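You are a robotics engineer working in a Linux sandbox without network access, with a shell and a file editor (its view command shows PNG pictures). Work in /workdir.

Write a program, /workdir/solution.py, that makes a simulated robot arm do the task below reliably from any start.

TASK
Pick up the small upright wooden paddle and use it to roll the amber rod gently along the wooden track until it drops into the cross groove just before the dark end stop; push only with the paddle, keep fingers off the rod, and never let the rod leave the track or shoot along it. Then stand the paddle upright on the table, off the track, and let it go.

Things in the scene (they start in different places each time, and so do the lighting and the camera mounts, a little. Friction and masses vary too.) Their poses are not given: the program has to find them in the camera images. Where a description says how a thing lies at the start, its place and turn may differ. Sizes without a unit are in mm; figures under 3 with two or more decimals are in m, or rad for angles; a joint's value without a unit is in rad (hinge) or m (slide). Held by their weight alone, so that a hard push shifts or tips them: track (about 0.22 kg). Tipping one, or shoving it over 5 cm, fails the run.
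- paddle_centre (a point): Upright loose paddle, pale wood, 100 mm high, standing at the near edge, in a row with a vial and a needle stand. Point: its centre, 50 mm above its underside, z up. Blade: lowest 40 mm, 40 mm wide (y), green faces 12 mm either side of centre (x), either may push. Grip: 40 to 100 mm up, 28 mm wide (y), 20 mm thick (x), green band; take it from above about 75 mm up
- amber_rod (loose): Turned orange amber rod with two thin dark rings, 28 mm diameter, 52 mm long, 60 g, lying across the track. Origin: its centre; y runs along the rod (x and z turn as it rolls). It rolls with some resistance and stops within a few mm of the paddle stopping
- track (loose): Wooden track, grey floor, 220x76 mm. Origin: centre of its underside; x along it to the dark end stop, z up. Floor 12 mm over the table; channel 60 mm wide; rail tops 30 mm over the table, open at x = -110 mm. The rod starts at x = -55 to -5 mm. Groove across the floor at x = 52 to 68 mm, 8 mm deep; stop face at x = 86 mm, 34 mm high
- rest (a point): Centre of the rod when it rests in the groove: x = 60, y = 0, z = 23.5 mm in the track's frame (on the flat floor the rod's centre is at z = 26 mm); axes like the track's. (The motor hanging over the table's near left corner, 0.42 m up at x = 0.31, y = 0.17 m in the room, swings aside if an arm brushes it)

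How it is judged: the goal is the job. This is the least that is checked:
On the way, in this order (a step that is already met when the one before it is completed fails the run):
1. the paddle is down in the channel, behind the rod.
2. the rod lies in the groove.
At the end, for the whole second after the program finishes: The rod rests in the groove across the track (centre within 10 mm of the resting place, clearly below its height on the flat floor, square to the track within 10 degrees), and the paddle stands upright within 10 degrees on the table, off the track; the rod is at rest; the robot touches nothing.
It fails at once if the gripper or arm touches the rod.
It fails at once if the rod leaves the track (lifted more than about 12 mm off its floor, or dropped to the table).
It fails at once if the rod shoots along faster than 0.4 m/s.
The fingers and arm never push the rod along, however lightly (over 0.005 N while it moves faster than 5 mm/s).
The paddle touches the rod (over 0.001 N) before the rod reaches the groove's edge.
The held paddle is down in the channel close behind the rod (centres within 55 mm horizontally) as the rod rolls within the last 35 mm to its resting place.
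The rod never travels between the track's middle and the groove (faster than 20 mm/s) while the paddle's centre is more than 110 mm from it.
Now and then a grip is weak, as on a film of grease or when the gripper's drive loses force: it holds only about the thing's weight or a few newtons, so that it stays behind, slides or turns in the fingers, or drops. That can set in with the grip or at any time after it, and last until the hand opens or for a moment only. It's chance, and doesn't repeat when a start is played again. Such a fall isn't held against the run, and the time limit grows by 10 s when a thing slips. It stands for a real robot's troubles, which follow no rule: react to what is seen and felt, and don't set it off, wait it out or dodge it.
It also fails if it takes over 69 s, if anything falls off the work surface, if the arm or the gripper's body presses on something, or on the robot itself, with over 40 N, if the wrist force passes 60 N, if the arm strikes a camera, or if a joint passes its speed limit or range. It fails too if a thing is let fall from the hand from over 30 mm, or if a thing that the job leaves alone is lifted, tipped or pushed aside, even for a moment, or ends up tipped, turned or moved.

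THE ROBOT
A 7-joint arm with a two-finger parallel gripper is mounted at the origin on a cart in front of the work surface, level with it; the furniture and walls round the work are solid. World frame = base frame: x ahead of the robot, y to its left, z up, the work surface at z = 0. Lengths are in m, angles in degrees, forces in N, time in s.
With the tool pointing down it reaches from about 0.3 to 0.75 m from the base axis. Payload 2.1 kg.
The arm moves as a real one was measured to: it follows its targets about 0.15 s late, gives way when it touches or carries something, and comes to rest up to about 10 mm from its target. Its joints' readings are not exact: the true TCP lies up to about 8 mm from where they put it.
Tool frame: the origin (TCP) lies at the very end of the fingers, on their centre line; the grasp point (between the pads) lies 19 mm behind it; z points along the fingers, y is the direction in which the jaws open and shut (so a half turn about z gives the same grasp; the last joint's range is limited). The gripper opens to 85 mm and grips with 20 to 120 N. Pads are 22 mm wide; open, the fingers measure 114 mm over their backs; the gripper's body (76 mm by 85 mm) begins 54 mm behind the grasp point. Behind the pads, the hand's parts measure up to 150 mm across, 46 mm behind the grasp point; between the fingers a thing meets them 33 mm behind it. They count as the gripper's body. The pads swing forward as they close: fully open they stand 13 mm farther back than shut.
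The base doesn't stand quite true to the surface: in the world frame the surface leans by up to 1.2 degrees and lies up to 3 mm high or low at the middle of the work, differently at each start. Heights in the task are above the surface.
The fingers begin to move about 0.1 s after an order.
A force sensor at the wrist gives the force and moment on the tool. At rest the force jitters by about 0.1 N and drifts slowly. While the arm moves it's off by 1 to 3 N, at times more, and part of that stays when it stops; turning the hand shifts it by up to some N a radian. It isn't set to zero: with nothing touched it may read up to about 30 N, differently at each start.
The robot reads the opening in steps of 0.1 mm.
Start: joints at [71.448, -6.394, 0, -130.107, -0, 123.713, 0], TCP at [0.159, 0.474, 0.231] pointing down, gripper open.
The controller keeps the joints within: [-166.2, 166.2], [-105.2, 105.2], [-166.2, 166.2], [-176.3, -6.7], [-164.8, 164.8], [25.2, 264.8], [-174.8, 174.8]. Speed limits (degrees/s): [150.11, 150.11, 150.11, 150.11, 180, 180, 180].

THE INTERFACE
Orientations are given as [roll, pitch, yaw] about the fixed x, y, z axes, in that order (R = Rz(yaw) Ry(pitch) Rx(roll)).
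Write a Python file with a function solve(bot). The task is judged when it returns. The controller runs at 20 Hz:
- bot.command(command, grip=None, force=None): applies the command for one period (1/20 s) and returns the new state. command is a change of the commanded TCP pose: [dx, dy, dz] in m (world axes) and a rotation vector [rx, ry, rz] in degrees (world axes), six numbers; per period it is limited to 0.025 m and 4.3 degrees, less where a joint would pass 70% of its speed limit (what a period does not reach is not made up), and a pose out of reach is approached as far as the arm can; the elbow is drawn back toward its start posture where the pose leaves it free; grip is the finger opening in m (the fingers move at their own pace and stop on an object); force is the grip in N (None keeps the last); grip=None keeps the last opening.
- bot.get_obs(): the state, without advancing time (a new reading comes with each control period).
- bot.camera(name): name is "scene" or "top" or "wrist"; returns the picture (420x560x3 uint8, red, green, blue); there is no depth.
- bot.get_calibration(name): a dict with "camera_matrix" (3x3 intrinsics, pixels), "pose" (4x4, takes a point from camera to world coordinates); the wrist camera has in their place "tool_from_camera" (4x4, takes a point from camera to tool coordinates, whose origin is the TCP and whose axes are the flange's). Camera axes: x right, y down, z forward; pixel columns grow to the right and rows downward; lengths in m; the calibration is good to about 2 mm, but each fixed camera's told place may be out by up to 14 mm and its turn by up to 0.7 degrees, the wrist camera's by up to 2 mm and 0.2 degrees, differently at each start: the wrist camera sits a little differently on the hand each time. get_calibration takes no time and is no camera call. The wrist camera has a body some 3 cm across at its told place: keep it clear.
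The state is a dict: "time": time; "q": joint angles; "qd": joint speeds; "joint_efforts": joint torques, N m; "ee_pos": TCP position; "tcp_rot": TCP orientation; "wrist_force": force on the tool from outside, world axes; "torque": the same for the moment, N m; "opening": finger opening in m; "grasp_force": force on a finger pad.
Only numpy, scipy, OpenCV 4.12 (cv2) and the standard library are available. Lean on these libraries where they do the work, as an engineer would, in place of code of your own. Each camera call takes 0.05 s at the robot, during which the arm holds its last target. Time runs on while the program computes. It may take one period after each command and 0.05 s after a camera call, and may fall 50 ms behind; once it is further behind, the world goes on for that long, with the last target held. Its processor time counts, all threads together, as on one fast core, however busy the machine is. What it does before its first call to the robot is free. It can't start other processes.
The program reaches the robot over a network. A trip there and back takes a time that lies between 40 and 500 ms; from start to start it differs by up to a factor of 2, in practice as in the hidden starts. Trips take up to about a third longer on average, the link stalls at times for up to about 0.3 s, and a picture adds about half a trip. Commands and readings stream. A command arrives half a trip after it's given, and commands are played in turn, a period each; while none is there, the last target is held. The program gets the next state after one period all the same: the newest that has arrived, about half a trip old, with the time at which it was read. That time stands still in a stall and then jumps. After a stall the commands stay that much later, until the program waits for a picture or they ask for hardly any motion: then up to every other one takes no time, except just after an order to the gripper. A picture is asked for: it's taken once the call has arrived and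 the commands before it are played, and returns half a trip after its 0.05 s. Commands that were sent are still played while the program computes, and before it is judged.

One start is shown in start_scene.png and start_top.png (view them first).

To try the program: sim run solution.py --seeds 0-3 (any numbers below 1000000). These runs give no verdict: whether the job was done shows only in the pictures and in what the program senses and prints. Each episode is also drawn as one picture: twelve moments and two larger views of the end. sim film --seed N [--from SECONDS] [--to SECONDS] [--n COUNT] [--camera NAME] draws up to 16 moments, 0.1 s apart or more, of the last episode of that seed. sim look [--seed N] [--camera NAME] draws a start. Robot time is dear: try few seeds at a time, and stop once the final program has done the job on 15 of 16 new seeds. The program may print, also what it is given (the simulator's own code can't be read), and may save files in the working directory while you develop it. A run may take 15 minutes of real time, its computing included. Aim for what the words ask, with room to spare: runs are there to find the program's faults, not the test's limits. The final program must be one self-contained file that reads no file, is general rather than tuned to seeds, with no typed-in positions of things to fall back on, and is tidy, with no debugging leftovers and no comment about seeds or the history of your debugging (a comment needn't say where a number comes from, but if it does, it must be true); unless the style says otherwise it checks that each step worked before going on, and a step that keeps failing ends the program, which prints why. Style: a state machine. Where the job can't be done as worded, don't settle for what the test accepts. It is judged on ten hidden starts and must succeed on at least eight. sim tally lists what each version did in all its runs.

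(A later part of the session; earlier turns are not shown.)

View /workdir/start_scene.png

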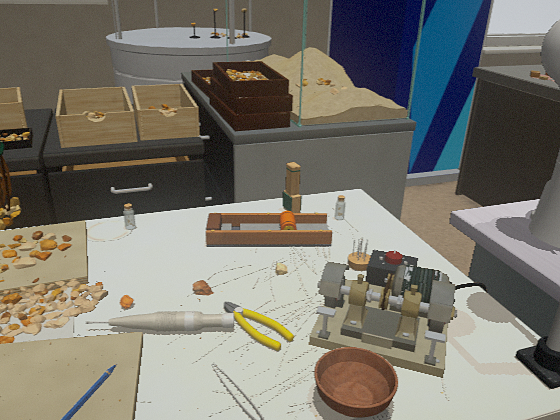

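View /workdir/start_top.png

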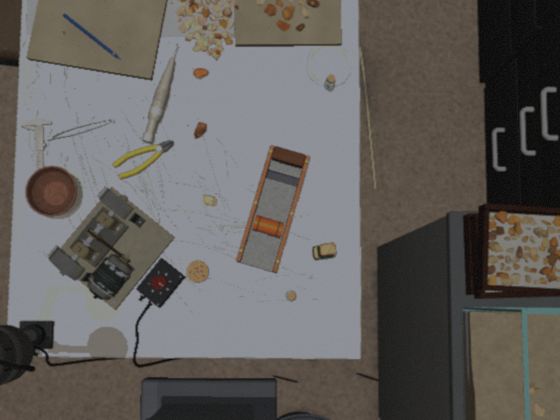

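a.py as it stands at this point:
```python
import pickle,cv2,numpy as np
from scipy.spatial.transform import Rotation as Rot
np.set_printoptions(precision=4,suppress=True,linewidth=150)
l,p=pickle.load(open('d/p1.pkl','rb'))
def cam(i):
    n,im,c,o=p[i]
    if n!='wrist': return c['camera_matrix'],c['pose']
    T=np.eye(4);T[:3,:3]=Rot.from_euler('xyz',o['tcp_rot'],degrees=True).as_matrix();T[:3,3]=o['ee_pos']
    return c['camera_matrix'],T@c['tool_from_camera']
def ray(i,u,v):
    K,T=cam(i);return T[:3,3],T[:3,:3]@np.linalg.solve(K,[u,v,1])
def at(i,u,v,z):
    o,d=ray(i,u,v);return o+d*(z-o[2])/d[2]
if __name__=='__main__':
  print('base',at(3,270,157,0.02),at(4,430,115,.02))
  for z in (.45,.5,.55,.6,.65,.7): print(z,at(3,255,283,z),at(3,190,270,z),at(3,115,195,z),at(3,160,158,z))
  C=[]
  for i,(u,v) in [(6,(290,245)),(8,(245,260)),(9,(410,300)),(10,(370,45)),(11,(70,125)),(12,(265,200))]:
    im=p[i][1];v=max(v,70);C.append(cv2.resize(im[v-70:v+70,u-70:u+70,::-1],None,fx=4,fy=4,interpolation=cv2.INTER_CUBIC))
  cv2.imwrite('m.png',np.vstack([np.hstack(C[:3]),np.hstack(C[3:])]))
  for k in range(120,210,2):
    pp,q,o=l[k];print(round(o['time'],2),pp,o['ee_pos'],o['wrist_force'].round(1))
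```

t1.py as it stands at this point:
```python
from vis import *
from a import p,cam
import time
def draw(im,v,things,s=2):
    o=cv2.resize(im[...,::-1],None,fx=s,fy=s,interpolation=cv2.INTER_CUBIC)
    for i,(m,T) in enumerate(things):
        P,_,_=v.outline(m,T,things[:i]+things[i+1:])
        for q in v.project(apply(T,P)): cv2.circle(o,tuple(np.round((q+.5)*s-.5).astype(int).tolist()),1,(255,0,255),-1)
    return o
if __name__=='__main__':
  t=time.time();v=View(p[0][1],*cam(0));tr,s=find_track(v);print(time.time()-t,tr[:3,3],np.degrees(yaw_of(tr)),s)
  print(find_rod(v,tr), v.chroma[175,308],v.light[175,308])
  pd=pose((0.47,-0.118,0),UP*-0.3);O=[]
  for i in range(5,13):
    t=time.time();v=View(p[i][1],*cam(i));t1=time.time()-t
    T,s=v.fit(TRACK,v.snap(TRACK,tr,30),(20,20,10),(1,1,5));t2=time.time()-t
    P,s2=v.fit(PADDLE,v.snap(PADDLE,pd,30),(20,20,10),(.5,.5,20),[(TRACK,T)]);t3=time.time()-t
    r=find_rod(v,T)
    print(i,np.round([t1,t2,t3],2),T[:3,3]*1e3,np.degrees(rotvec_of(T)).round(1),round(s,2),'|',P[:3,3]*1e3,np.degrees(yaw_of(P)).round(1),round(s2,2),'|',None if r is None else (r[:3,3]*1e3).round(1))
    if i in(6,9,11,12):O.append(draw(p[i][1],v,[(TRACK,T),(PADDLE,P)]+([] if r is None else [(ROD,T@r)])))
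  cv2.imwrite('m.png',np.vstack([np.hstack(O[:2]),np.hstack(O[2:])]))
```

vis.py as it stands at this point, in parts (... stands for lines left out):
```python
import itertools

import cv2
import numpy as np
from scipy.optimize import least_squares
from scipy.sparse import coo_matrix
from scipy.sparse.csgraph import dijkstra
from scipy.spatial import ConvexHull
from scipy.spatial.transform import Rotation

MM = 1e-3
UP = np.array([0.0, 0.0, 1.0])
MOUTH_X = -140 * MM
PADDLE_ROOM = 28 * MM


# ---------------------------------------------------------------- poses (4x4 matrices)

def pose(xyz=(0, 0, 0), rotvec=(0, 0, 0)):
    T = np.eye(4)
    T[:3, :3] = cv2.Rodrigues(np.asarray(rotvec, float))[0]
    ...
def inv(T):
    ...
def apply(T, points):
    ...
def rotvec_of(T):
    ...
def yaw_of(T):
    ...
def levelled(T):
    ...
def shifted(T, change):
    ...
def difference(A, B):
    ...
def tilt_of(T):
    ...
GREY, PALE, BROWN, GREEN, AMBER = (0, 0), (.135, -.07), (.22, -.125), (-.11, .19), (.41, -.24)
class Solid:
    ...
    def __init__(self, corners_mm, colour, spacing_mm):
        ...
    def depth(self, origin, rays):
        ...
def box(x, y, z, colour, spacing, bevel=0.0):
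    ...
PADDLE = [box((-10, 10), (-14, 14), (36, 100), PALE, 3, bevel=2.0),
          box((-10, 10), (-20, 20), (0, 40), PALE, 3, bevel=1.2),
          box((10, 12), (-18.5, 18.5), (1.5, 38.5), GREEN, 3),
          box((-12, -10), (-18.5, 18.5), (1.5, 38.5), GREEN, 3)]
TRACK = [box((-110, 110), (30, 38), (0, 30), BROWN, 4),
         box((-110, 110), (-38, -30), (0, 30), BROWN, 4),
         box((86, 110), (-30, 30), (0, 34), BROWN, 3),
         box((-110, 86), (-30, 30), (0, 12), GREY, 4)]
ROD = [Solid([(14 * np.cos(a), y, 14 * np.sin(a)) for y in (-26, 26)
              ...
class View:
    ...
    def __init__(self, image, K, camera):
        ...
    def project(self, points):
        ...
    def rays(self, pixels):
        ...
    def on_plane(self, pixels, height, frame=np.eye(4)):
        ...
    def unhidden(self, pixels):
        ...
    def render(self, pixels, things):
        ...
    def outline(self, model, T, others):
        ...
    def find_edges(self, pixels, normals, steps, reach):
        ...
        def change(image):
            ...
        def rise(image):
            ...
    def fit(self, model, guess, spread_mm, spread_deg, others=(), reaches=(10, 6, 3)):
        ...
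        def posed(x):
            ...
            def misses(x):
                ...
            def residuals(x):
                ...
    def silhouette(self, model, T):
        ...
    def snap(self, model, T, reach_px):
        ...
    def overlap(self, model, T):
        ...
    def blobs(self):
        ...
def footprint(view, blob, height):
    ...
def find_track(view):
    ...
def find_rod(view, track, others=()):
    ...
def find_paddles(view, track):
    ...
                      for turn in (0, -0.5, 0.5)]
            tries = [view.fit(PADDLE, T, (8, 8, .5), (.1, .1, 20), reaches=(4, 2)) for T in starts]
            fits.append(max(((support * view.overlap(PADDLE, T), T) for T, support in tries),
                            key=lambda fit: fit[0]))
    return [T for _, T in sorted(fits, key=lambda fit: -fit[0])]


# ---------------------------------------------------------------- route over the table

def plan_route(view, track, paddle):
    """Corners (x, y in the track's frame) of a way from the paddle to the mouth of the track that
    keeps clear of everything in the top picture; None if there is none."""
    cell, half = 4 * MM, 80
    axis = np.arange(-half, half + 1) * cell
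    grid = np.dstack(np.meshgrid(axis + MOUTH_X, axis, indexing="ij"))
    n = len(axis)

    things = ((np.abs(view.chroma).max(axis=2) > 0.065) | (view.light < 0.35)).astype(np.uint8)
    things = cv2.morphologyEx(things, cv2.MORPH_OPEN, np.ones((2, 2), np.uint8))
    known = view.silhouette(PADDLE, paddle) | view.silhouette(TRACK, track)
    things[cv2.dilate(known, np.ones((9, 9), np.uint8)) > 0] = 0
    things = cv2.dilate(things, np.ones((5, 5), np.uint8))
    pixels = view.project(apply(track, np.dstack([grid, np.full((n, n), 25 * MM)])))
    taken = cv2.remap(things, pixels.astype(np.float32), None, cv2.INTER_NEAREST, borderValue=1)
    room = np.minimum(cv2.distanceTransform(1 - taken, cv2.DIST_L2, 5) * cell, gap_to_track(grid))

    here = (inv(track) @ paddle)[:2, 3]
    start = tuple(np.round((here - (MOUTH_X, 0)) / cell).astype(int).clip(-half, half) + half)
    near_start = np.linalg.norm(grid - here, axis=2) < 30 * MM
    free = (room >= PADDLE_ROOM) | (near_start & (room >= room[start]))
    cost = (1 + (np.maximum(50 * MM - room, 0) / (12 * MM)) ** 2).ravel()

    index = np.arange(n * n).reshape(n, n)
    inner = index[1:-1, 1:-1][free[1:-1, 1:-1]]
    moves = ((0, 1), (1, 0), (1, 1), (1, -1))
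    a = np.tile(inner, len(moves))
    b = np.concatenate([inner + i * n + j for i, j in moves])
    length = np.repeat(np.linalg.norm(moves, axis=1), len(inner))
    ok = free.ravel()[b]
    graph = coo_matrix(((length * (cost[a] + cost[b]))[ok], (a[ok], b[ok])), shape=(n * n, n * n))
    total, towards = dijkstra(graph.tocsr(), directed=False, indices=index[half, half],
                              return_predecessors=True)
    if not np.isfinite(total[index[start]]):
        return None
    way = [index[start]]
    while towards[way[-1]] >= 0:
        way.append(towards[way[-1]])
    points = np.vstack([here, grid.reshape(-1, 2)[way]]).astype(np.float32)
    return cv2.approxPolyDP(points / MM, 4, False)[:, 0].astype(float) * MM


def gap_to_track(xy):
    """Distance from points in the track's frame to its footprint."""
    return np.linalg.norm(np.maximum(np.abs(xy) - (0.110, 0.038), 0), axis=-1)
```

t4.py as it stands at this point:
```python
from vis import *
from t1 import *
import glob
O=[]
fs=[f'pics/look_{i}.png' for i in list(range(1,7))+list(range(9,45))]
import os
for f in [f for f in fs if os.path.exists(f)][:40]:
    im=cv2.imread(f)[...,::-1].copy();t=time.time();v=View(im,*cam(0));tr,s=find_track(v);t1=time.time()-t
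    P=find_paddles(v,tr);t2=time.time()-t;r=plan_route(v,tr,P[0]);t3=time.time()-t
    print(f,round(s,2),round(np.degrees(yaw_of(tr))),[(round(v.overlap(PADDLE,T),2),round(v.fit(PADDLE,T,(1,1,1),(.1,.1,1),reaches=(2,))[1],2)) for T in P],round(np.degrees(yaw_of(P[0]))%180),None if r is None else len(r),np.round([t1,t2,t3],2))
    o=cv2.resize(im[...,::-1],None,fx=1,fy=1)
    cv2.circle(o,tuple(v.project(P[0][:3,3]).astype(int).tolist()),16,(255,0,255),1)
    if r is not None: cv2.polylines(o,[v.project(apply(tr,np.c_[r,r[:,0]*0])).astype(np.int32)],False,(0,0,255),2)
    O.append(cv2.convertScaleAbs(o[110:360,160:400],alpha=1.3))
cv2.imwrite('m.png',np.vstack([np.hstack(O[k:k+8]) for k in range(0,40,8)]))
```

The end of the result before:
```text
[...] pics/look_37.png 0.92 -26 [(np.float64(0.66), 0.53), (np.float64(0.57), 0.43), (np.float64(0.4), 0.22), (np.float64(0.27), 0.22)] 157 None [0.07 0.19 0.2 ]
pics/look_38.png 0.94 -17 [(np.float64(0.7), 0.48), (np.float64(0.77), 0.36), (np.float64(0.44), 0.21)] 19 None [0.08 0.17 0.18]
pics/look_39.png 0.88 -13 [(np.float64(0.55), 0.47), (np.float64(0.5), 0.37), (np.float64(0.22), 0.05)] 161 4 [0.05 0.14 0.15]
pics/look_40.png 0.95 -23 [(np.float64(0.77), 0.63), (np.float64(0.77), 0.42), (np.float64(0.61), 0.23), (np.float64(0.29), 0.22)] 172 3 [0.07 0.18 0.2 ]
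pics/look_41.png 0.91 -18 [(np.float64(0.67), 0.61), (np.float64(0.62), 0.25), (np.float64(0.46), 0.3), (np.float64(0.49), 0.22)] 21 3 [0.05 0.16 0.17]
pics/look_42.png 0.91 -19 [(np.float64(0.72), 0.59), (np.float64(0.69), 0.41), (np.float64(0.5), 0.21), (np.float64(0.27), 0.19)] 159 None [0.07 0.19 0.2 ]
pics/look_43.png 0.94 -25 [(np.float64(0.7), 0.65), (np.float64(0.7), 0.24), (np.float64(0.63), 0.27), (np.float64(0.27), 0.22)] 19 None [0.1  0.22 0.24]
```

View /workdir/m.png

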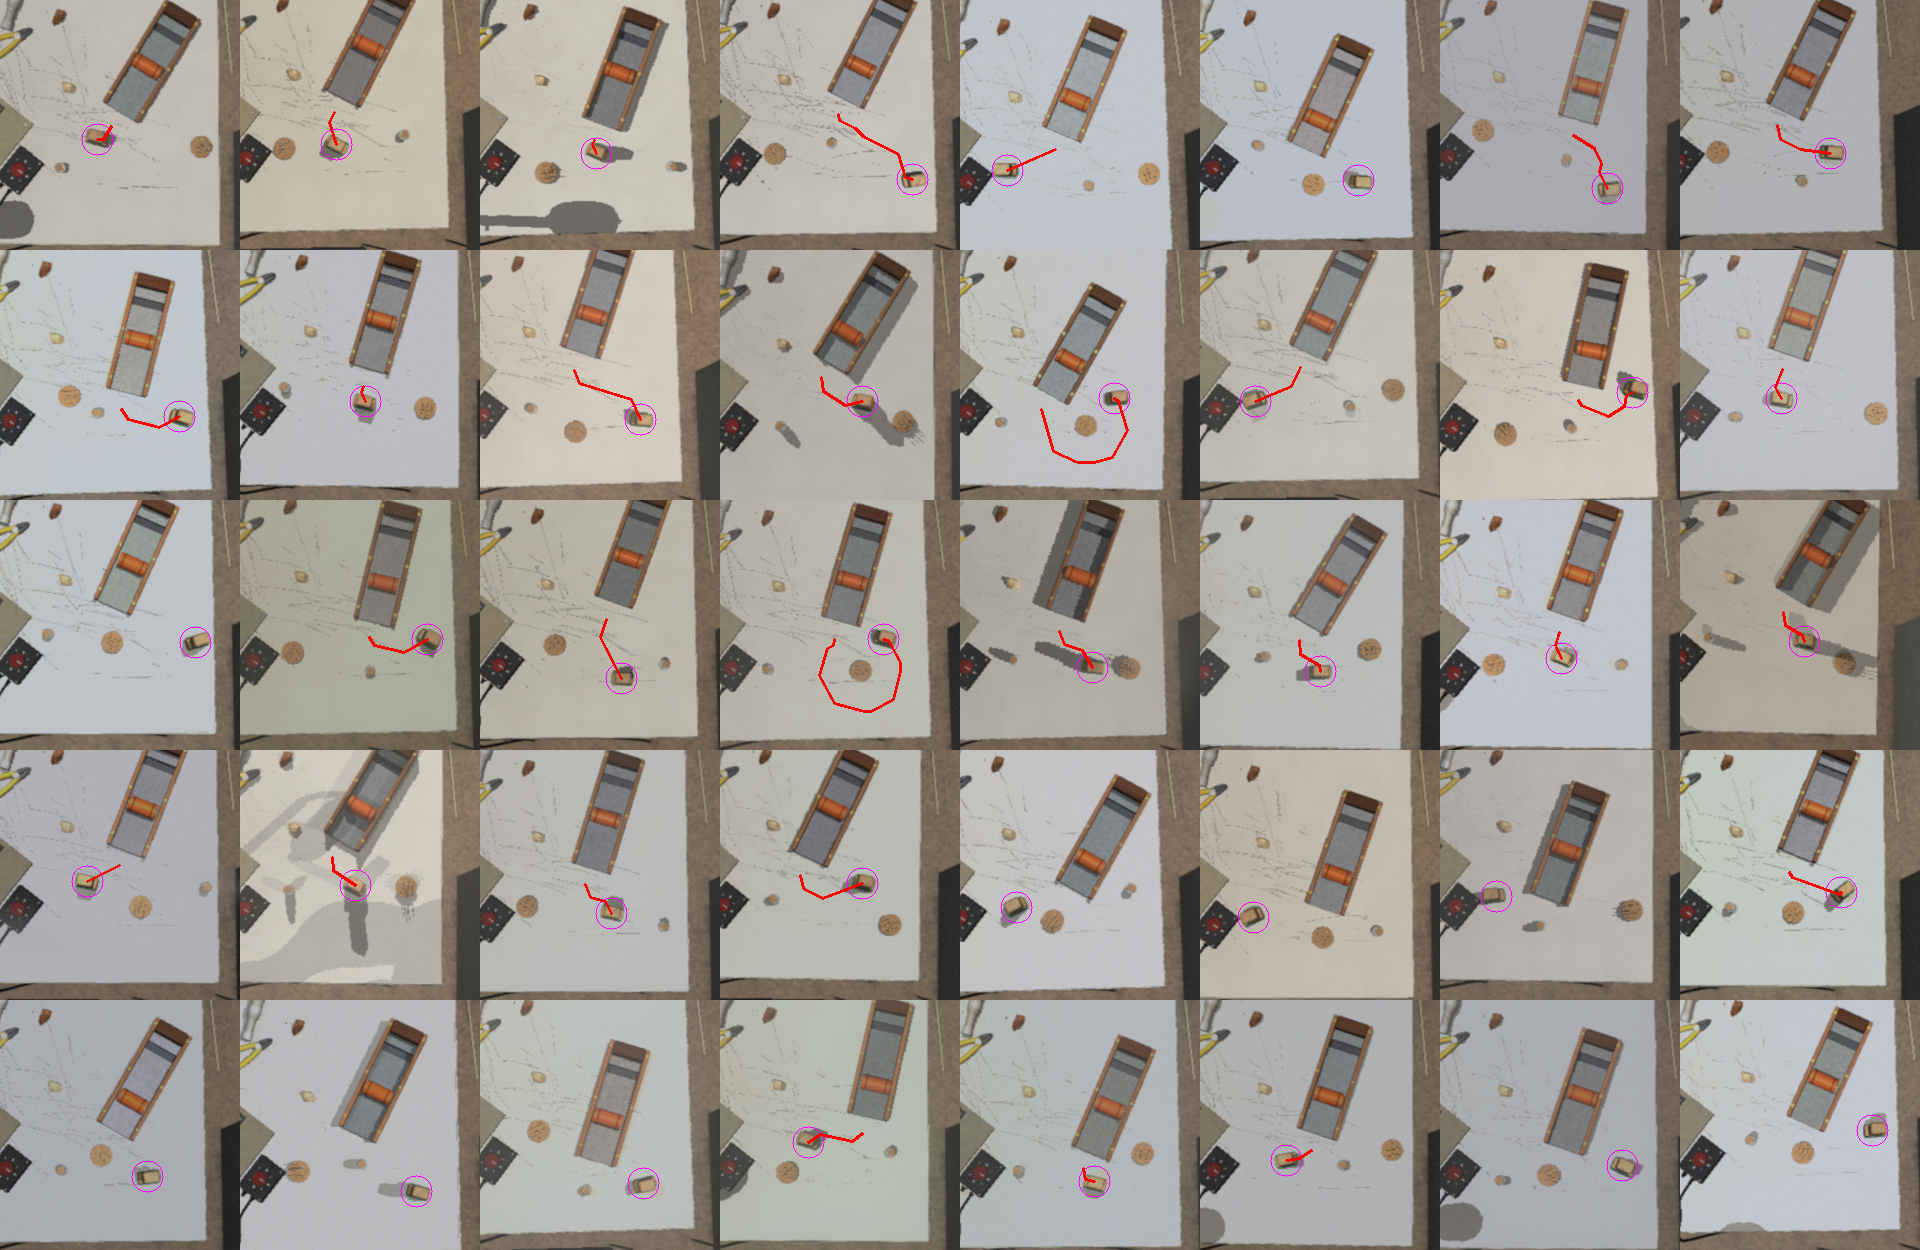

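```bash
cd /workdir; python3 - <<'E'
s=open('vis.py').read()
s=s[:s.index("# ---------------------------------------------------------------- route")]
s=s.replace("import itertools\n",'''"""Roll the amber rod into the track's groove with the paddle, then put the paddle back.

The top camera gives the rough layout and a clear route; the wrist camera fits models of the track,
the paddle and the rod for everything that needs millimetres. The paddle is carried low and in short
legs, with a look after each. If it has moved in the fingers it is stood down and gripped afresh.
"""
import itertools
from collections import Counter
''')
s=s.replace("""MOUTH_X = -140 * MM
PADDLE_ROOM = 28 * MM
""","""
# Places of the middle of the paddle's underside, in the track's frame.
MOUTH_X = -142 * MM         # in front of the open end
ENTRY_X = -97 * MM          # in the channel, behind wherever the rod starts
LOW_Z = 12 * MM             # carried over the table
FLOOR_Z = 12 * MM           # standing on the track's floor
PUSH_Z = 17 * MM            # in the channel
HOP_Z = 38 * MM             # carried over a rail

REST_X = 60 * MM            # the rod in the groove
TIP_IN_X = 56 * MM          # the rod is pushed to here, past the groove's edge, and rolls in
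CONTACT = 26 * MM           # paddle centre to rod centre when they touch
PADDLE_ROOM = 28 * MM       # kept free round the carried paddle's centre
LEG = 45 * MM               # longest carry between two looks

TIP_HEIGHT = 57 * MM        # fingertips over the paddle's underside
OPEN = 70 * MM
GRIP_FORCE = 50.0
PERIOD = 0.05
MAX_TRIES = 5
""")
s+='''# ---------------------------------------------------------------- route over the table

def gap_to_track(xy):
    """Distance from points in the track's frame to its footprint."""
    return np.linalg.norm(np.maximum(np.abs(xy) - (0.110, 0.038), 0), axis=-1)


def cheapest_way(grid, room, start, goal):
    """Corners of a way through a grid of points that keeps room round the paddle, or None."""
    n = len(grid)
    points, room = grid.reshape(-1, 2), room.ravel()
    from_start = np.linalg.norm(points - start, axis=1)
    first, last = from_start.argmin(), np.linalg.norm(points - goal, axis=1).argmin()
    free = (room >= PADDLE_ROOM) | ((from_start < 30 * MM) & (room >= room[first]))
    cost = 1 + (np.maximum(45 * MM - room, 0) / (10 * MM)) ** 2

    inner = np.arange(n * n).reshape(n, n)[1:-1, 1:-1].ravel()
    moves = ((0, 1), (1, 0), (1, 1), (1, -1))
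    a = np.tile(inner, len(moves))
    b = np.concatenate([inner + i * n + j for i, j in moves])
    weight = np.repeat(np.linalg.norm(moves, axis=1), len(inner)) * (cost[a] + cost[b])
    ok = free[a] & free[b]
    graph = coo_matrix((weight[ok], (a[ok], b[ok])), shape=(n * n, n * n)).tocsr()
    total, towards = dijkstra(graph, directed=False, indices=last, return_predecessors=True)
    if not np.isfinite(total[first]):
        return None
    way = [first]
    while way[-1] != last:
        way.append(towards[way[-1]])
    line = np.vstack([start, points[way[1:-1]], goal]).astype(np.float32)
    return cv2.approxPolyDP(line / MM, 4, False)[:, 0].astype(float) * MM


def in_legs(corners):
    points = [corners[0]]
    for a, b in zip(corners, corners[1:]):
        points += list(np.linspace(a, b, int(np.linalg.norm(b - a) / LEG) + 2)[1:])
    return np.array(points)


def plan_route(view, track, paddle):
    """Waypoints, in the track's frame, from above the paddle's place into the channel, clear of
    what the top picture shows: through the open end if that is near, else over a rail."""
    cell = 4 * MM
    axis = np.arange(-80, 81) * cell
    grid = np.dstack(np.meshgrid(axis + MOUTH_X, axis, indexing="ij"))
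    things = ((np.abs(view.chroma).max(axis=2) > 0.065) | (view.light < 0.35)).astype(np.uint8)
    things = cv2.morphologyEx(things, cv2.MORPH_OPEN, np.ones((2, 2), np.uint8))
    for model, T in ((PADDLE, paddle), (TRACK, track)):
        outline = cv2.convexHull(cv2.findNonZero(view.silhouette(model, T)))
        cv2.fillConvexPoly(things, outline, 0)
        cv2.polylines(things, [outline], True, 0, 8)
    things = cv2.dilate(things, np.ones((5, 5), np.uint8))
    pixels = view.project(apply(track, np.dstack([grid, np.full(grid.shape[:2], 25 * MM)])))
    taken = cv2.remap(things, pixels.astype(np.float32), None, cv2.INTER_NEAREST, borderValue=1)
    room = cv2.distanceTransform(1 - taken, cv2.DIST_L2, 5) * cell
    start = (inv(track) @ paddle)[:2, 3]

    way = cheapest_way(grid, np.minimum(room, gap_to_track(grid)), start, (MOUTH_X, 0))
    if way is not None and np.linalg.norm(np.diff(way, axis=0), axis=1).sum() < 0.26:
        route = [(*xy, LOW_Z) for xy in in_legs(way)[:-1]] + [(MOUTH_X, 0, PUSH_Z)]
    else:
        to_rod = np.hypot(np.maximum(-66 * MM - grid[..., 0], 0),
                          np.maximum(np.abs(grid[..., 1]) - 26 * MM, 0))
        way = cheapest_way(grid, np.minimum(room, to_rod), start, (ENTRY_X, 0))
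        if way is None:
            return None
        way = in_legs(way)
        last_low = max(np.argmax(gap_to_track(way) < 33 * MM) - 1, 0)
        route = [(*xy, LOW_Z) for xy in way[:last_low + 1]] + [(*xy, HOP_Z) for xy in way[last_low:]]
    return np.array(route + [(ENTRY_X, 0, PUSH_Z)])


# ---------------------------------------------------------------- arm

class Arm:
    """Smooth TCP moves. The arm stops short of its targets, so a trim on the command is learnt
    from the pose it reports."""

    LAG_PERIODS = 6
    TRIM_GAIN = 0.16
    TRIM_LIMIT = np.r_[[12 * MM] * 3, [np.radians(3)] * 3]

    def __init__(self, bot):
        self.bot = bot
        self.state = bot.get_obs()
        self.goal = self.commanded = self.tool
        self.trim = np.zeros(6)

    @property
    def tool(self):
        turn = Rotation.from_euler("xyz", self.state["tcp_rot"], degrees=True)
        return pose(self.state["ee_pos"], turn.as_rotvec())

    def step(self, **grip):
        target = shifted(self.goal, self.trim)
        change = difference(target, self.commanded)
        self.state = self.bot.command(np.r_[change[:3], np.degrees(change[3:])], **grip)
        self.commanded = target

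    def learn(self, error):
        self.trim = np.clip(self.trim + self.TRIM_GAIN * error, -self.TRIM_LIMIT, self.TRIM_LIMIT)

    def wait(self, periods):
        for _ in range(periods):
            self.step()

    def move(self, goal, speed, stop=None):
        """Go straight to a pose at the given mean speed, holding the line on slow moves.
        Returns False if stop() cut the move short."""
        start, change = self.goal, difference(goal, self.goal)
        distance, angle = np.linalg.norm(change[:3]), np.degrees(np.linalg.norm(change[3:]))
        direction = change[:3] / max(distance, 1e-9)
        n = int(max(distance / speed, angle / 45, 0.3) / PERIOD) + 1
        for i in range(1, n + 1):
            self.goal = shifted(start, change * (3 - 2 * i / n) * (i / n) ** 2)
            if speed > 0.12:
                self.trim *= 0.85
            elif i > self.LAG_PERIODS and angle < 3:
                error = difference(self.goal, self.tool)
                error[:3] -= direction * (error[:3] @ direction)
                self.learn(error)
            self.step()
            if stop and stop():
                return False
        return True

    def sweep(self, radius_azimuth_height, durations):
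        """Move through waypoints given round the base axis, without turning the hand."""
        start = self.goal
        x, y, z = start[:3, 3]
        knots = np.vstack([(np.hypot(x, y), np.arctan2(y, x), z), radius_azimuth_height])
        times = np.r_[0, np.cumsum(durations)]
        path = CubicSpline(times, knots, bc_type="clamped")
        for r, azimuth, z in path(np.linspace(0, times[-1], int(times[-1] / PERIOD) + 1)[1:]):
            self.goal = pose((r * np.cos(azimuth), r * np.sin(azimuth), z), rotvec_of(start))
            self.step()

    def settle(self, tolerance=None):
        """Wait for the arm to stand still; given a tolerance, trim it onto the goal first."""
        self.wait(self.LAG_PERIODS - 1)
        for _ in range(16 if tolerance else 0):
            error = difference(self.goal, self.tool)
            if np.linalg.norm(error[:3]) < tolerance and np.linalg.norm(error[3:]) < np.radians(0.8):
                break
            self.learn(error)
            self.step()
        for _ in range(16):
            before = self.state
            self.step()
            elapsed = self.state["time"] - before["time"]
            if np.linalg.norm(self.state["ee_pos"] - before["ee_pos"]) < 5 * MM * elapsed:
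                break

    def fingers(self, opening):
        """Order an opening and wait until the fingers have stopped."""
        self.step(grip=opening, force=GRIP_FORCE)
        self.wait(5)
        readings = []
        for _ in range(40):
            self.step()
            readings.append((self.state["time"], self.state["opening"]))
            earlier = [width for time, width in readings if time < self.state["time"] - 0.12]
            if earlier and abs(earlier[-1] - self.state["opening"]) < 0.25 * MM:
                break

    def look(self, name="wrist"):
        image = self.bot.camera(name)
        self.state = self.bot.get_obs()
        told = self.bot.get_calibration(name)
        camera = self.tool @ told["tool_from_camera"] if name == "wrist" else told["pose"]
        return View(image, np.asarray(told["camera_matrix"]), np.asarray(camera))


# ---------------------------------------------------------------- the job

# The paddle in the tool's frame when well gripped: the jaws close on its broad sides, so the wrist
# camera watches paddle and rod from beside the track.
GOOD_GRIP = np.array([[0, 1, 0, 0], [1, 0, 0, 0], [0, 0, -1, TIP_HEIGHT], [0, 0, 0, 1]], float)


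class Retry(Exception):
    """A step did not work: why, and the state that deals with it."""

    def __init__(self, reason, state):
        super().__init__(reason)
        self.state = state


class Job:
    """The state machine. Each state is a method that returns the next state."""

    def __init__(self, bot):
        self.arm = Arm(bot)
        self.top = None             # the top picture, and the track and paddles found in it
        self.top_track = None
        self.candidates = []
        self.track = None           # the latest poses in the arm's world
        self.paddle = None
        self.home = None            # where the paddle stood at first
        self.route = None
        self.rod_x = None
        self.grip = GOOD_GRIP       # the paddle in the tool's frame: now, and when it was gripped
        self.first_grip = GOOD_GRIP

    def run(self):
        state, failures = self.survey, Counter()
        while state:
            self.say(state.__name__)
            try:
                state = state()
            except Retry as retry:
                self.say(f"{state.__name__} failed: {retry}")
                failures[state.__name__] += 1
                if retry.state is None or failures[state.__name__] >= MAX_TRIES:
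                    self.say(f"giving up: {retry}")
                    return
                state = retry.state
        self.say("done: the rod is in the groove and the paddle stands on the table")

    def say(self, text):
        print(f"{self.arm.state['time']:5.1f} s  {text}")

    # ------------------------------------------------------------ helpers

    @property
    def rod_in_groove(self):
        return self.rod_x is not None and abs(self.rod_x - REST_X) < 4 * MM

    def on_track(self, xyz):
        """An upright paddle pose, square to the track, at a point of the track's frame."""
        return levelled(self.track) @ pose(xyz)

    def place(self):
        """The paddle's point in the track's frame."""
        return apply(inv(levelled(self.track)), self.paddle[:3, 3])

    def in_channel(self, xyz):
        return abs(xyz[1]) < 15 * MM and -0.103 < xyz[0] < 0.11

    def ground(self, xyz):
        """Height in the track's frame of what lies under a point: the floor, or the table."""
        if self.in_channel(xyz):
            return FLOOR_Z
        home = apply(inv(levelled(self.track)), self.home[:3, 3])
        to_track, to_home = gap_to_track(xyz[:2]), np.linalg.norm(xyz[:2] - home[:2])
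        return home[2] * to_track / (to_track + to_home + 1e-9)

    def see_track(self, view, others=()):
        track, support = view.fit(TRACK, levelled(self.track), (6, 6, 3), (.5, .5, 3), others,
                                  (10, 5, 3))
        if support > 0.5:
            self.track = track
        return support > 0.5

    def see_rod(self, view):
        rod = find_rod(view, self.track, [(PADDLE, self.paddle)])
        if rod is not None:
            self.rod_x = rod[0, 3]
        return rod is not None

    def see_standing_paddle(self, view, guess, search):
        """Fit an upright paddle near a guess; with search, further afield and at other headings."""
        others = [(TRACK, self.track)]
        starts = [guess]
        if search:
            starts += [view.snap(PADDLE, guess @ pose(rotvec=UP * turn), 25) for turn in (0, -.5, .5)]
        paddle, support = max((view.fit(PADDLE, T, (10, 10, 3), (.3, .3, 15), others, (10, 5, 3))
                               for T in starts), key=lambda fit: fit[1])
        green = np.count_nonzero(view.green & (view.silhouette(PADDLE, paddle) > 0))
        if support < 0.55 or green < 10:
            return False
        if np.cos(yaw_of(paddle) - yaw_of(self.track)) < 0:
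            paddle = paddle @ pose(rotvec=UP * np.pi)
        self.paddle = levelled(paddle)
        return True

    def see_held_paddle(self, view):
        """Update the paddle's pose in the hand, searching the ways it can slide and swing."""
        tool, others = self.arm.tool, [(TRACK, self.track)]

        def fit(grip):
            return view.fit(PADDLE, tool @ grip, (1, 5, 5), (6, 1, 1), others, (7, 4, 3))

        paddle, support = fit(self.grip)
        if support < 0.6:
            pivot = pose((0, 0, TIP_HEIGHT + 15 * MM))
            starts = [self.grip @ pivot @ pose((0, 0, -slide * MM), (np.radians(swing), 0, 0))
                      @ inv(pivot) for slide in (-8, 0, 8, 16, 26) for swing in range(-30, 31, 10)]
            starts.sort(key=lambda grip: -view.overlap(PADDLE, tool @ grip))
            paddle, support = max([(paddle, support), *map(fit, starts[:10])], key=lambda f: f[1])
        if support < 0.45:
            return False
        self.paddle, self.grip = paddle, inv(tool) @ paddle
        return True

    def grip_is_weak(self):
        state = self.arm.state
        return state["opening"] < 17 * MM or state["grasp_force"] < 0.25 * GRIP_FORCE

    def check_grip(self):
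        """Look at the held paddle; raises Retry if it has slipped. Returns the view."""
        view = self.arm.look()
        if not self.see_held_paddle(view):
            raise Retry("the paddle is not in the hand", self.stand_down)
        change = difference(self.grip, self.first_grip)
        slide, swing = np.linalg.norm(change[:3]), np.degrees(np.linalg.norm(change[3:]))
        if slide > 4 * MM or swing > 4 or self.grip_is_weak():
            raise Retry(f"the paddle slipped by {slide / MM:.0f} mm and {swing:.0f} deg, "
                        f"gripped with {self.arm.state['grasp_force']:.0f} N", self.stand_down)
        return view

    def bring(self, paddle, speed, tolerance=None):
        """Move the held paddle to a pose and check the grip. Given a tolerance, it is brought to
        rest there and the track is measured anew."""
        self.arm.move(paddle @ inv(self.grip), speed, self.grip_is_weak)
        if tolerance:
            self.arm.settle(tolerance)
        else:
            self.arm.wait(2)
        view = self.check_grip()
        if tolerance:
            self.see_track(view, [(PADDLE, self.paddle)])
        return view

    def follow(self, route):
        """Lift the paddle and carry it along the waypoints, from the nearest one on."""
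        here = self.place()
        if not self.in_channel(here) or here[2] < PUSH_Z - 2 * MM:
            lift = PUSH_Z - FLOOR_Z if self.in_channel(here) else LOW_Z
            self.bring(shifted(levelled(self.paddle), np.r_[UP * lift, 0, 0, 0]), 0.04, 3 * MM)
            here = self.place()
        nearest = np.linalg.norm((route - here) * (1, 1, 0.3), axis=1).argmin()
        for point in route[nearest:]:
            if np.linalg.norm(point - self.place()) < 7 * MM and point[2] == LOW_Z:
                continue
            if point[2] == LOW_Z:
                self.bring(self.on_track(point + UP * self.ground(point)), 0.08)
            else:
                self.bring(self.on_track(point), 0.07, 2 * MM)

    def lower_onto(self, spot):
        """Lower the held paddle onto a standing pose until the wrist feels it or it must be down."""
        arm = self.arm
        arm.settle()
        unloaded = arm.state["wrist_force"][2]
        below = shifted(spot @ inv(self.grip), np.r_[-UP * 4 * MM, 0, 0, 0])
        if arm.move(below, 0.014, lambda: arm.state["wrist_force"][2] - unloaded > 3):
            arm.wait(4)
        self.paddle = spot

    def over_paddle(self, height):
        return pose(UP * height) @ self.paddle @ inv(GOOD_GRIP)

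    # ------------------------------------------------------------ states

    def survey(self):
        self.top = self.arm.look("top")
        self.top_track, support = find_track(self.top)
        if support < 0.5:
            raise Retry("no track in the top picture", self.survey)
        self.candidates = find_paddles(self.top, self.top_track)
        if not self.candidates:
            raise Retry("no paddle in the top picture", self.survey)
        self.track = levelled(self.top_track)
        return self.swing_in

    def swing_in(self):
        """Pass close to the base, inside the hanging motor and its pole, and stop over the track."""
        overview = self.on_track((-0.03, 0.02, 0.12)) @ inv(GOOD_GRIP)
        x, y, z = overview[:3, 3]
        self.arm.step(grip=OPEN)
        self.arm.sweep([(0.23, np.radians(62), 0.44), (0.21, np.radians(28), 0.46),
                        (0.25, np.radians(-8), 0.44), (np.hypot(x, y), np.arctan2(y, x), z)],
                       (1.3, 0.6, 0.65, 1.5))
        self.arm.move(overview, 0.2)
        return self.locate_track

    def locate_track(self):
        self.arm.settle()
        view = self.arm.look()
        guess = view.snap(TRACK, self.track, 60)
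        track, support = view.fit(TRACK, guess, (20, 20, 15), (.5, .5, 5), reaches=(12, 8, 4, 3))
        if support < 0.55:
            raise Retry("the wrist camera does not find the track", self.locate_track)
        self.track = track
        return self.locate_paddle

    def locate_paddle(self):
        if not self.candidates:
            raise Retry("no upright paddle where the top picture suggested one", None)
        candidate = self.candidates.pop(0)
        if np.cos(yaw_of(candidate) - yaw_of(self.top_track)) < 0:
            candidate = candidate @ pose(rotvec=UP * np.pi)
        self.paddle = levelled(levelled(self.track) @ inv(levelled(self.top_track)) @ candidate)
        self.arm.move(self.over_paddle(75 * MM), 0.2)
        self.arm.settle()
        if not self.see_standing_paddle(self.arm.look(), self.paddle, search=True):
            raise Retry("that is not the paddle", self.locate_paddle)
        self.route = plan_route(self.top, self.top_track, candidate)
        if self.route is None:
            raise Retry("no clear way from the paddle to the track", None)
        self.arm.move(self.over_paddle(55 * MM), 0.1)
        return self.grasp

    def grasp(self):
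        arm = self.arm
        unloaded = arm.state["wrist_force"][2]
        for _ in range(3):
            if not arm.move(self.over_paddle(0), 0.07, lambda: arm.state["wrist_force"][2] - unloaded > 8):
                raise Retry("the hand met something on its way down", self.refind_paddle)
            arm.settle(1.5 * MM)
            if not self.see_standing_paddle(arm.look(), self.paddle, search=False):
                raise Retry("the paddle is not between the fingers", self.refind_paddle)
            miss = difference(self.over_paddle(0), arm.tool)
            if np.linalg.norm(miss[:3]) < 2.5 * MM and abs(miss[5]) < np.radians(4):
                break
        if self.home is None:
            self.home = self.paddle
        arm.fingers(0.0)
        self.grip = GOOD_GRIP @ pose((0, *(inv(GOOD_GRIP) @ inv(arm.tool) @ self.paddle)[1:3, 3]))
        if not 17 * MM < arm.state["opening"] < 24 * MM or not self.see_held_paddle(arm.look()):
            raise Retry(f"the fingers closed to {arm.state['opening'] / MM:.0f} mm", self.refind_paddle)
        self.first_grip = self.grip
        if self.rod_in_groove:
            return self.carry_back
        return self.push if self.in_channel(self.place()) else self.carry_in

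    def carry_in(self):
        self.follow(self.route)
        if not self.in_channel(self.place()):
            raise Retry("the paddle is not in the channel", self.carry_in)
        return self.push

    def push(self):
        """Advance in stages, each aimed from a fresh look at track, paddle and rod."""
        view = self.bring(self.on_track((self.place()[0], 0, PUSH_Z)), 0.03, 2 * MM)
        for _ in range(12):
            if not self.see_rod(view):
                raise Retry("the rod is not in sight", self.push)
            x = self.place()[0]
            self.say(f"  paddle at {x / MM:.1f} mm, rod at {self.rod_x / MM:.1f} mm")
            if self.rod_in_groove:
                return self.carry_back
            if not x < self.rod_x < REST_X:
                raise Retry("the rod is where the paddle cannot push it to the groove", None)
            gap = self.rod_x - CONTACT - x
            left = TIP_IN_X - self.rod_x
            if gap > 15 * MM:
                advance, speed = gap - 5 * MM, 0.06
            elif left > 22 * MM:
                advance, speed = min(gap + left - 14 * MM, LEG), 0.035
            else:
                advance, speed = max(gap + left, 2 * MM), 0.02
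            view = self.bring(self.on_track((x + advance, 0, PUSH_Z)), speed, 3 * MM)
        raise Retry("the rod does not reach the groove", self.push)

    def carry_back(self):
        here = self.place()
        route = self.route[::-1]
        if self.in_channel(here):
            channel = np.linspace((here[0], 0, PUSH_Z), route[0], int((here[0] - ENTRY_X) / LEG) + 2)
            route = np.vstack([channel[1:-1], route])
        self.follow(route)
        return self.put_down

    def put_down(self):
        self.bring(pose(UP * 7 * MM) @ self.home, 0.05, 2 * MM)
        self.lower_onto(self.home)
        return self.refind_paddle

    def stand_down(self):
        """After a slip: right the paddle over the nearest flat ground and lower it onto that."""
        def flat(xyz):
            return self.in_channel(xyz) or gap_to_track(xyz[:2]) > 26 * MM

        self.arm.settle()
        if not self.see_held_paddle(self.arm.look()) or self.arm.state["opening"] < 15 * MM:
            return self.refind_paddle
        here = self.place()
        spot = min(filter(flat, [here, *self.route]), key=lambda p: np.linalg.norm((p - here)[:2]))
        if self.in_channel(spot):
            spot = np.array([max(spot[0] - 5 * MM, ENTRY_X), 0, 0])
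        ground = self.ground(spot)
        heading = pose(rotvec=UP * (yaw_of(self.paddle) - yaw_of(self.track)))
        self.arm.move(self.on_track((*spot[:2], max(here[2], ground))) @ heading @ inv(self.grip), 0.04)
        self.lower_onto(self.on_track((*spot[:2], ground)) @ heading)
        return self.refind_paddle

    def refind_paddle(self):
        """Let go, back off, and see where the paddle stands."""
        arm = self.arm
        arm.fingers(OPEN)
        arm.move(self.over_paddle(55 * MM) @ pose(), 0.1)
        arm.settle()
        view = arm.look()
        spot = self.place()
        spot[2] = self.ground(spot)
        guess = pose(self.on_track(spot)[:3, 3], UP * yaw_of(self.paddle))
        if not self.see_standing_paddle(view, guess, search=True):
            raise Retry("the paddle does not stand where it was let go", self.refind_paddle)
        if self.rod_in_groove and gap_to_track(self.place()[:2]) > 35 * MM:
            return self.verify
        return self.grasp

    def verify(self):
        self.arm.move(pose(UP * 30 * MM) @ self.arm.goal, 0.15)
        self.arm.move(self.on_track((-0.03, 0.02, 0.12)) @ inv(GOOD_GRIP), 0.2)
        self.arm.settle()
        view = self.arm.look()
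        if not (self.see_track(view) and self.see_rod(view)):
            raise Retry("the rod is not in sight", self.verify)
        self.say(f"  rod at {self.rod_x / MM:.1f} mm")
        return None if self.rod_in_groove else self.refind_paddle


def solve(bot):
    Job(bot).run()
'''
s=s.replace("from scipy.optimize","from scipy.interpolate import CubicSpline\nfrom scipy.optimize").replace(" @ pose(), 0.1",", 0.1")
open('solution.py','w').write(s)
E
cat > rec.py <<'E'

import pickle as _pk, time as _tm
_solve=solve
def solve(bot):
    L=dict(steps=[],looks=[])
    look,step,fit=Arm.look,Arm.step,View.fit
    cam=bot.camera
    class B:
        def __getattr__(s,k): return getattr(bot,k)
        def camera(s,n): L['im']=cam(n); return L['im']
    def look2(s,name='wrist'):
        v=look(s,name); v.rec=dict(name=name,im=L['im'],K=v.K,cam=v.camera,state=s.state,tool=s.tool,goal=s.goal,fits=[]); L['looks'].append(v.rec); return v
    def step2(s,**k):
        step(s,**k); L['steps'].append((s.goal,s.trim.copy(),s.state))
    def fit2(s,m,*a,**k):
        r=fit(s,m,*a,**k); s.rec['fits'].append(('P' if m is PADDLE else 'T' if m is TRACK else 'R',r[0],r[1])); return r
    Arm.look,Arm.step,View.fit=look2,step2,fit2
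    try: _solve(B())
    finally:
        Arm.look,Arm.step,View.fit=look,step,fit
        n='d/r_%d.pkl'%(L['looks'][0]['K'][0,0]*1000%100000); print(n); _pk.dump(L,open(n,'wb'))
E
cat > show.py <<'E'
import sys,pickle
from solution import *
np.set_printoptions(precision=1,suppress=True,linewidth=200)
L=pickle.load(open(sys.argv[1],'rb'));O=[];M=dict(P=PADDLE,T=TRACK,R=ROD);tr=None
sel=eval(sys.argv[2]) if len(sys.argv)>2 else range(1,99)
for i,r in enumerate(L['looks']):
    b={}
    for k,T,s in r['fits']:
        if k not in b or s>b[k][1]: b[k]=(T,s)
    if 'T' in b: tr=b['T'][0]
    st=r['state'];e=difference(r['tool'],r['goal'])
    t=f"{i:2d} {st['time']:5.1f} o{st['opening']*1e3:4.1f} g{st['grasp_force']:3.0f} fz{st['wrist_force'][2]:5.1f} e{e[:3]*1e3}"
    if 'T' in b: t+=f" T{tr[:3,3]*1e3}{np.degrees(rotvec_of(tr))}{b['T'][1]:.2f}"
    if 'P' in b:
        g=inv(GOOD_GRIP)@inv(r['tool'])@b['P'][0]; t+=f" P{(inv(levelled(tr))@b['P'][0])[:3,3]*1e3} G{g[:3,3]*1e3}{np.degrees(rotvec_of(g))}{b['P'][1]:.2f}"
    if 'R' in b: t+=f" R{(inv(tr)@b['R'][0])[0,3]*1e3:.1f} {b['R'][1]:.2f}"
    print(t)
    if i in sel:
        v=View(r['im'],r['K'],r['cam']);o=cv2.convertScaleAbs(r['im'][...,::-1],alpha=1.3);th=[(M[k],x[0]) for k,x in b.items()]
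        for j,(m,T) in enumerate(th):
            for q in v.project(apply(T,v.outline(m,T,th[:j]+th[j+1:])[0])): o[int(q[1]+.5),int(q[0]+.5)]=(255,0,255)
        o=o[90:400,70:490].copy();cv2.putText(o,f"{i} {st['time']:.1f}",(5,20),0,.6,(0,0,255),2);O.append(o)
O=O[:24]
while len(O)%4:O.append(O[0]*0)
cv2.imwrite('m.png',np.vstack([np.hstack(O[k:k+4]) for k in range(0,len(O),4)]))
E
sed -e 's/from vis import/from solution import/' -e 's/from t1 import \*/from a import cam\nimport time/' -e 's/np.c_\[r,r\[:,0\]\*0\]/r/' -e 's/False,(0,0,255),2/False,(0,0,255) if r[:,2].max()<.03 else (255,0,0),2/' -e 's/^    print.*/    print(None if r is None else len(r),end=" ")/' t4.py > t5.py; python3 t5.py
```

View /workdir/m.png

```text
4 4 4 9 5 8 6 6 6 4 7 6 8 5 8 4 8 6 5 6 5 5 4 5 4 5 5 7 8 8 7 6 7 8 7 6 4 4 7 8
```

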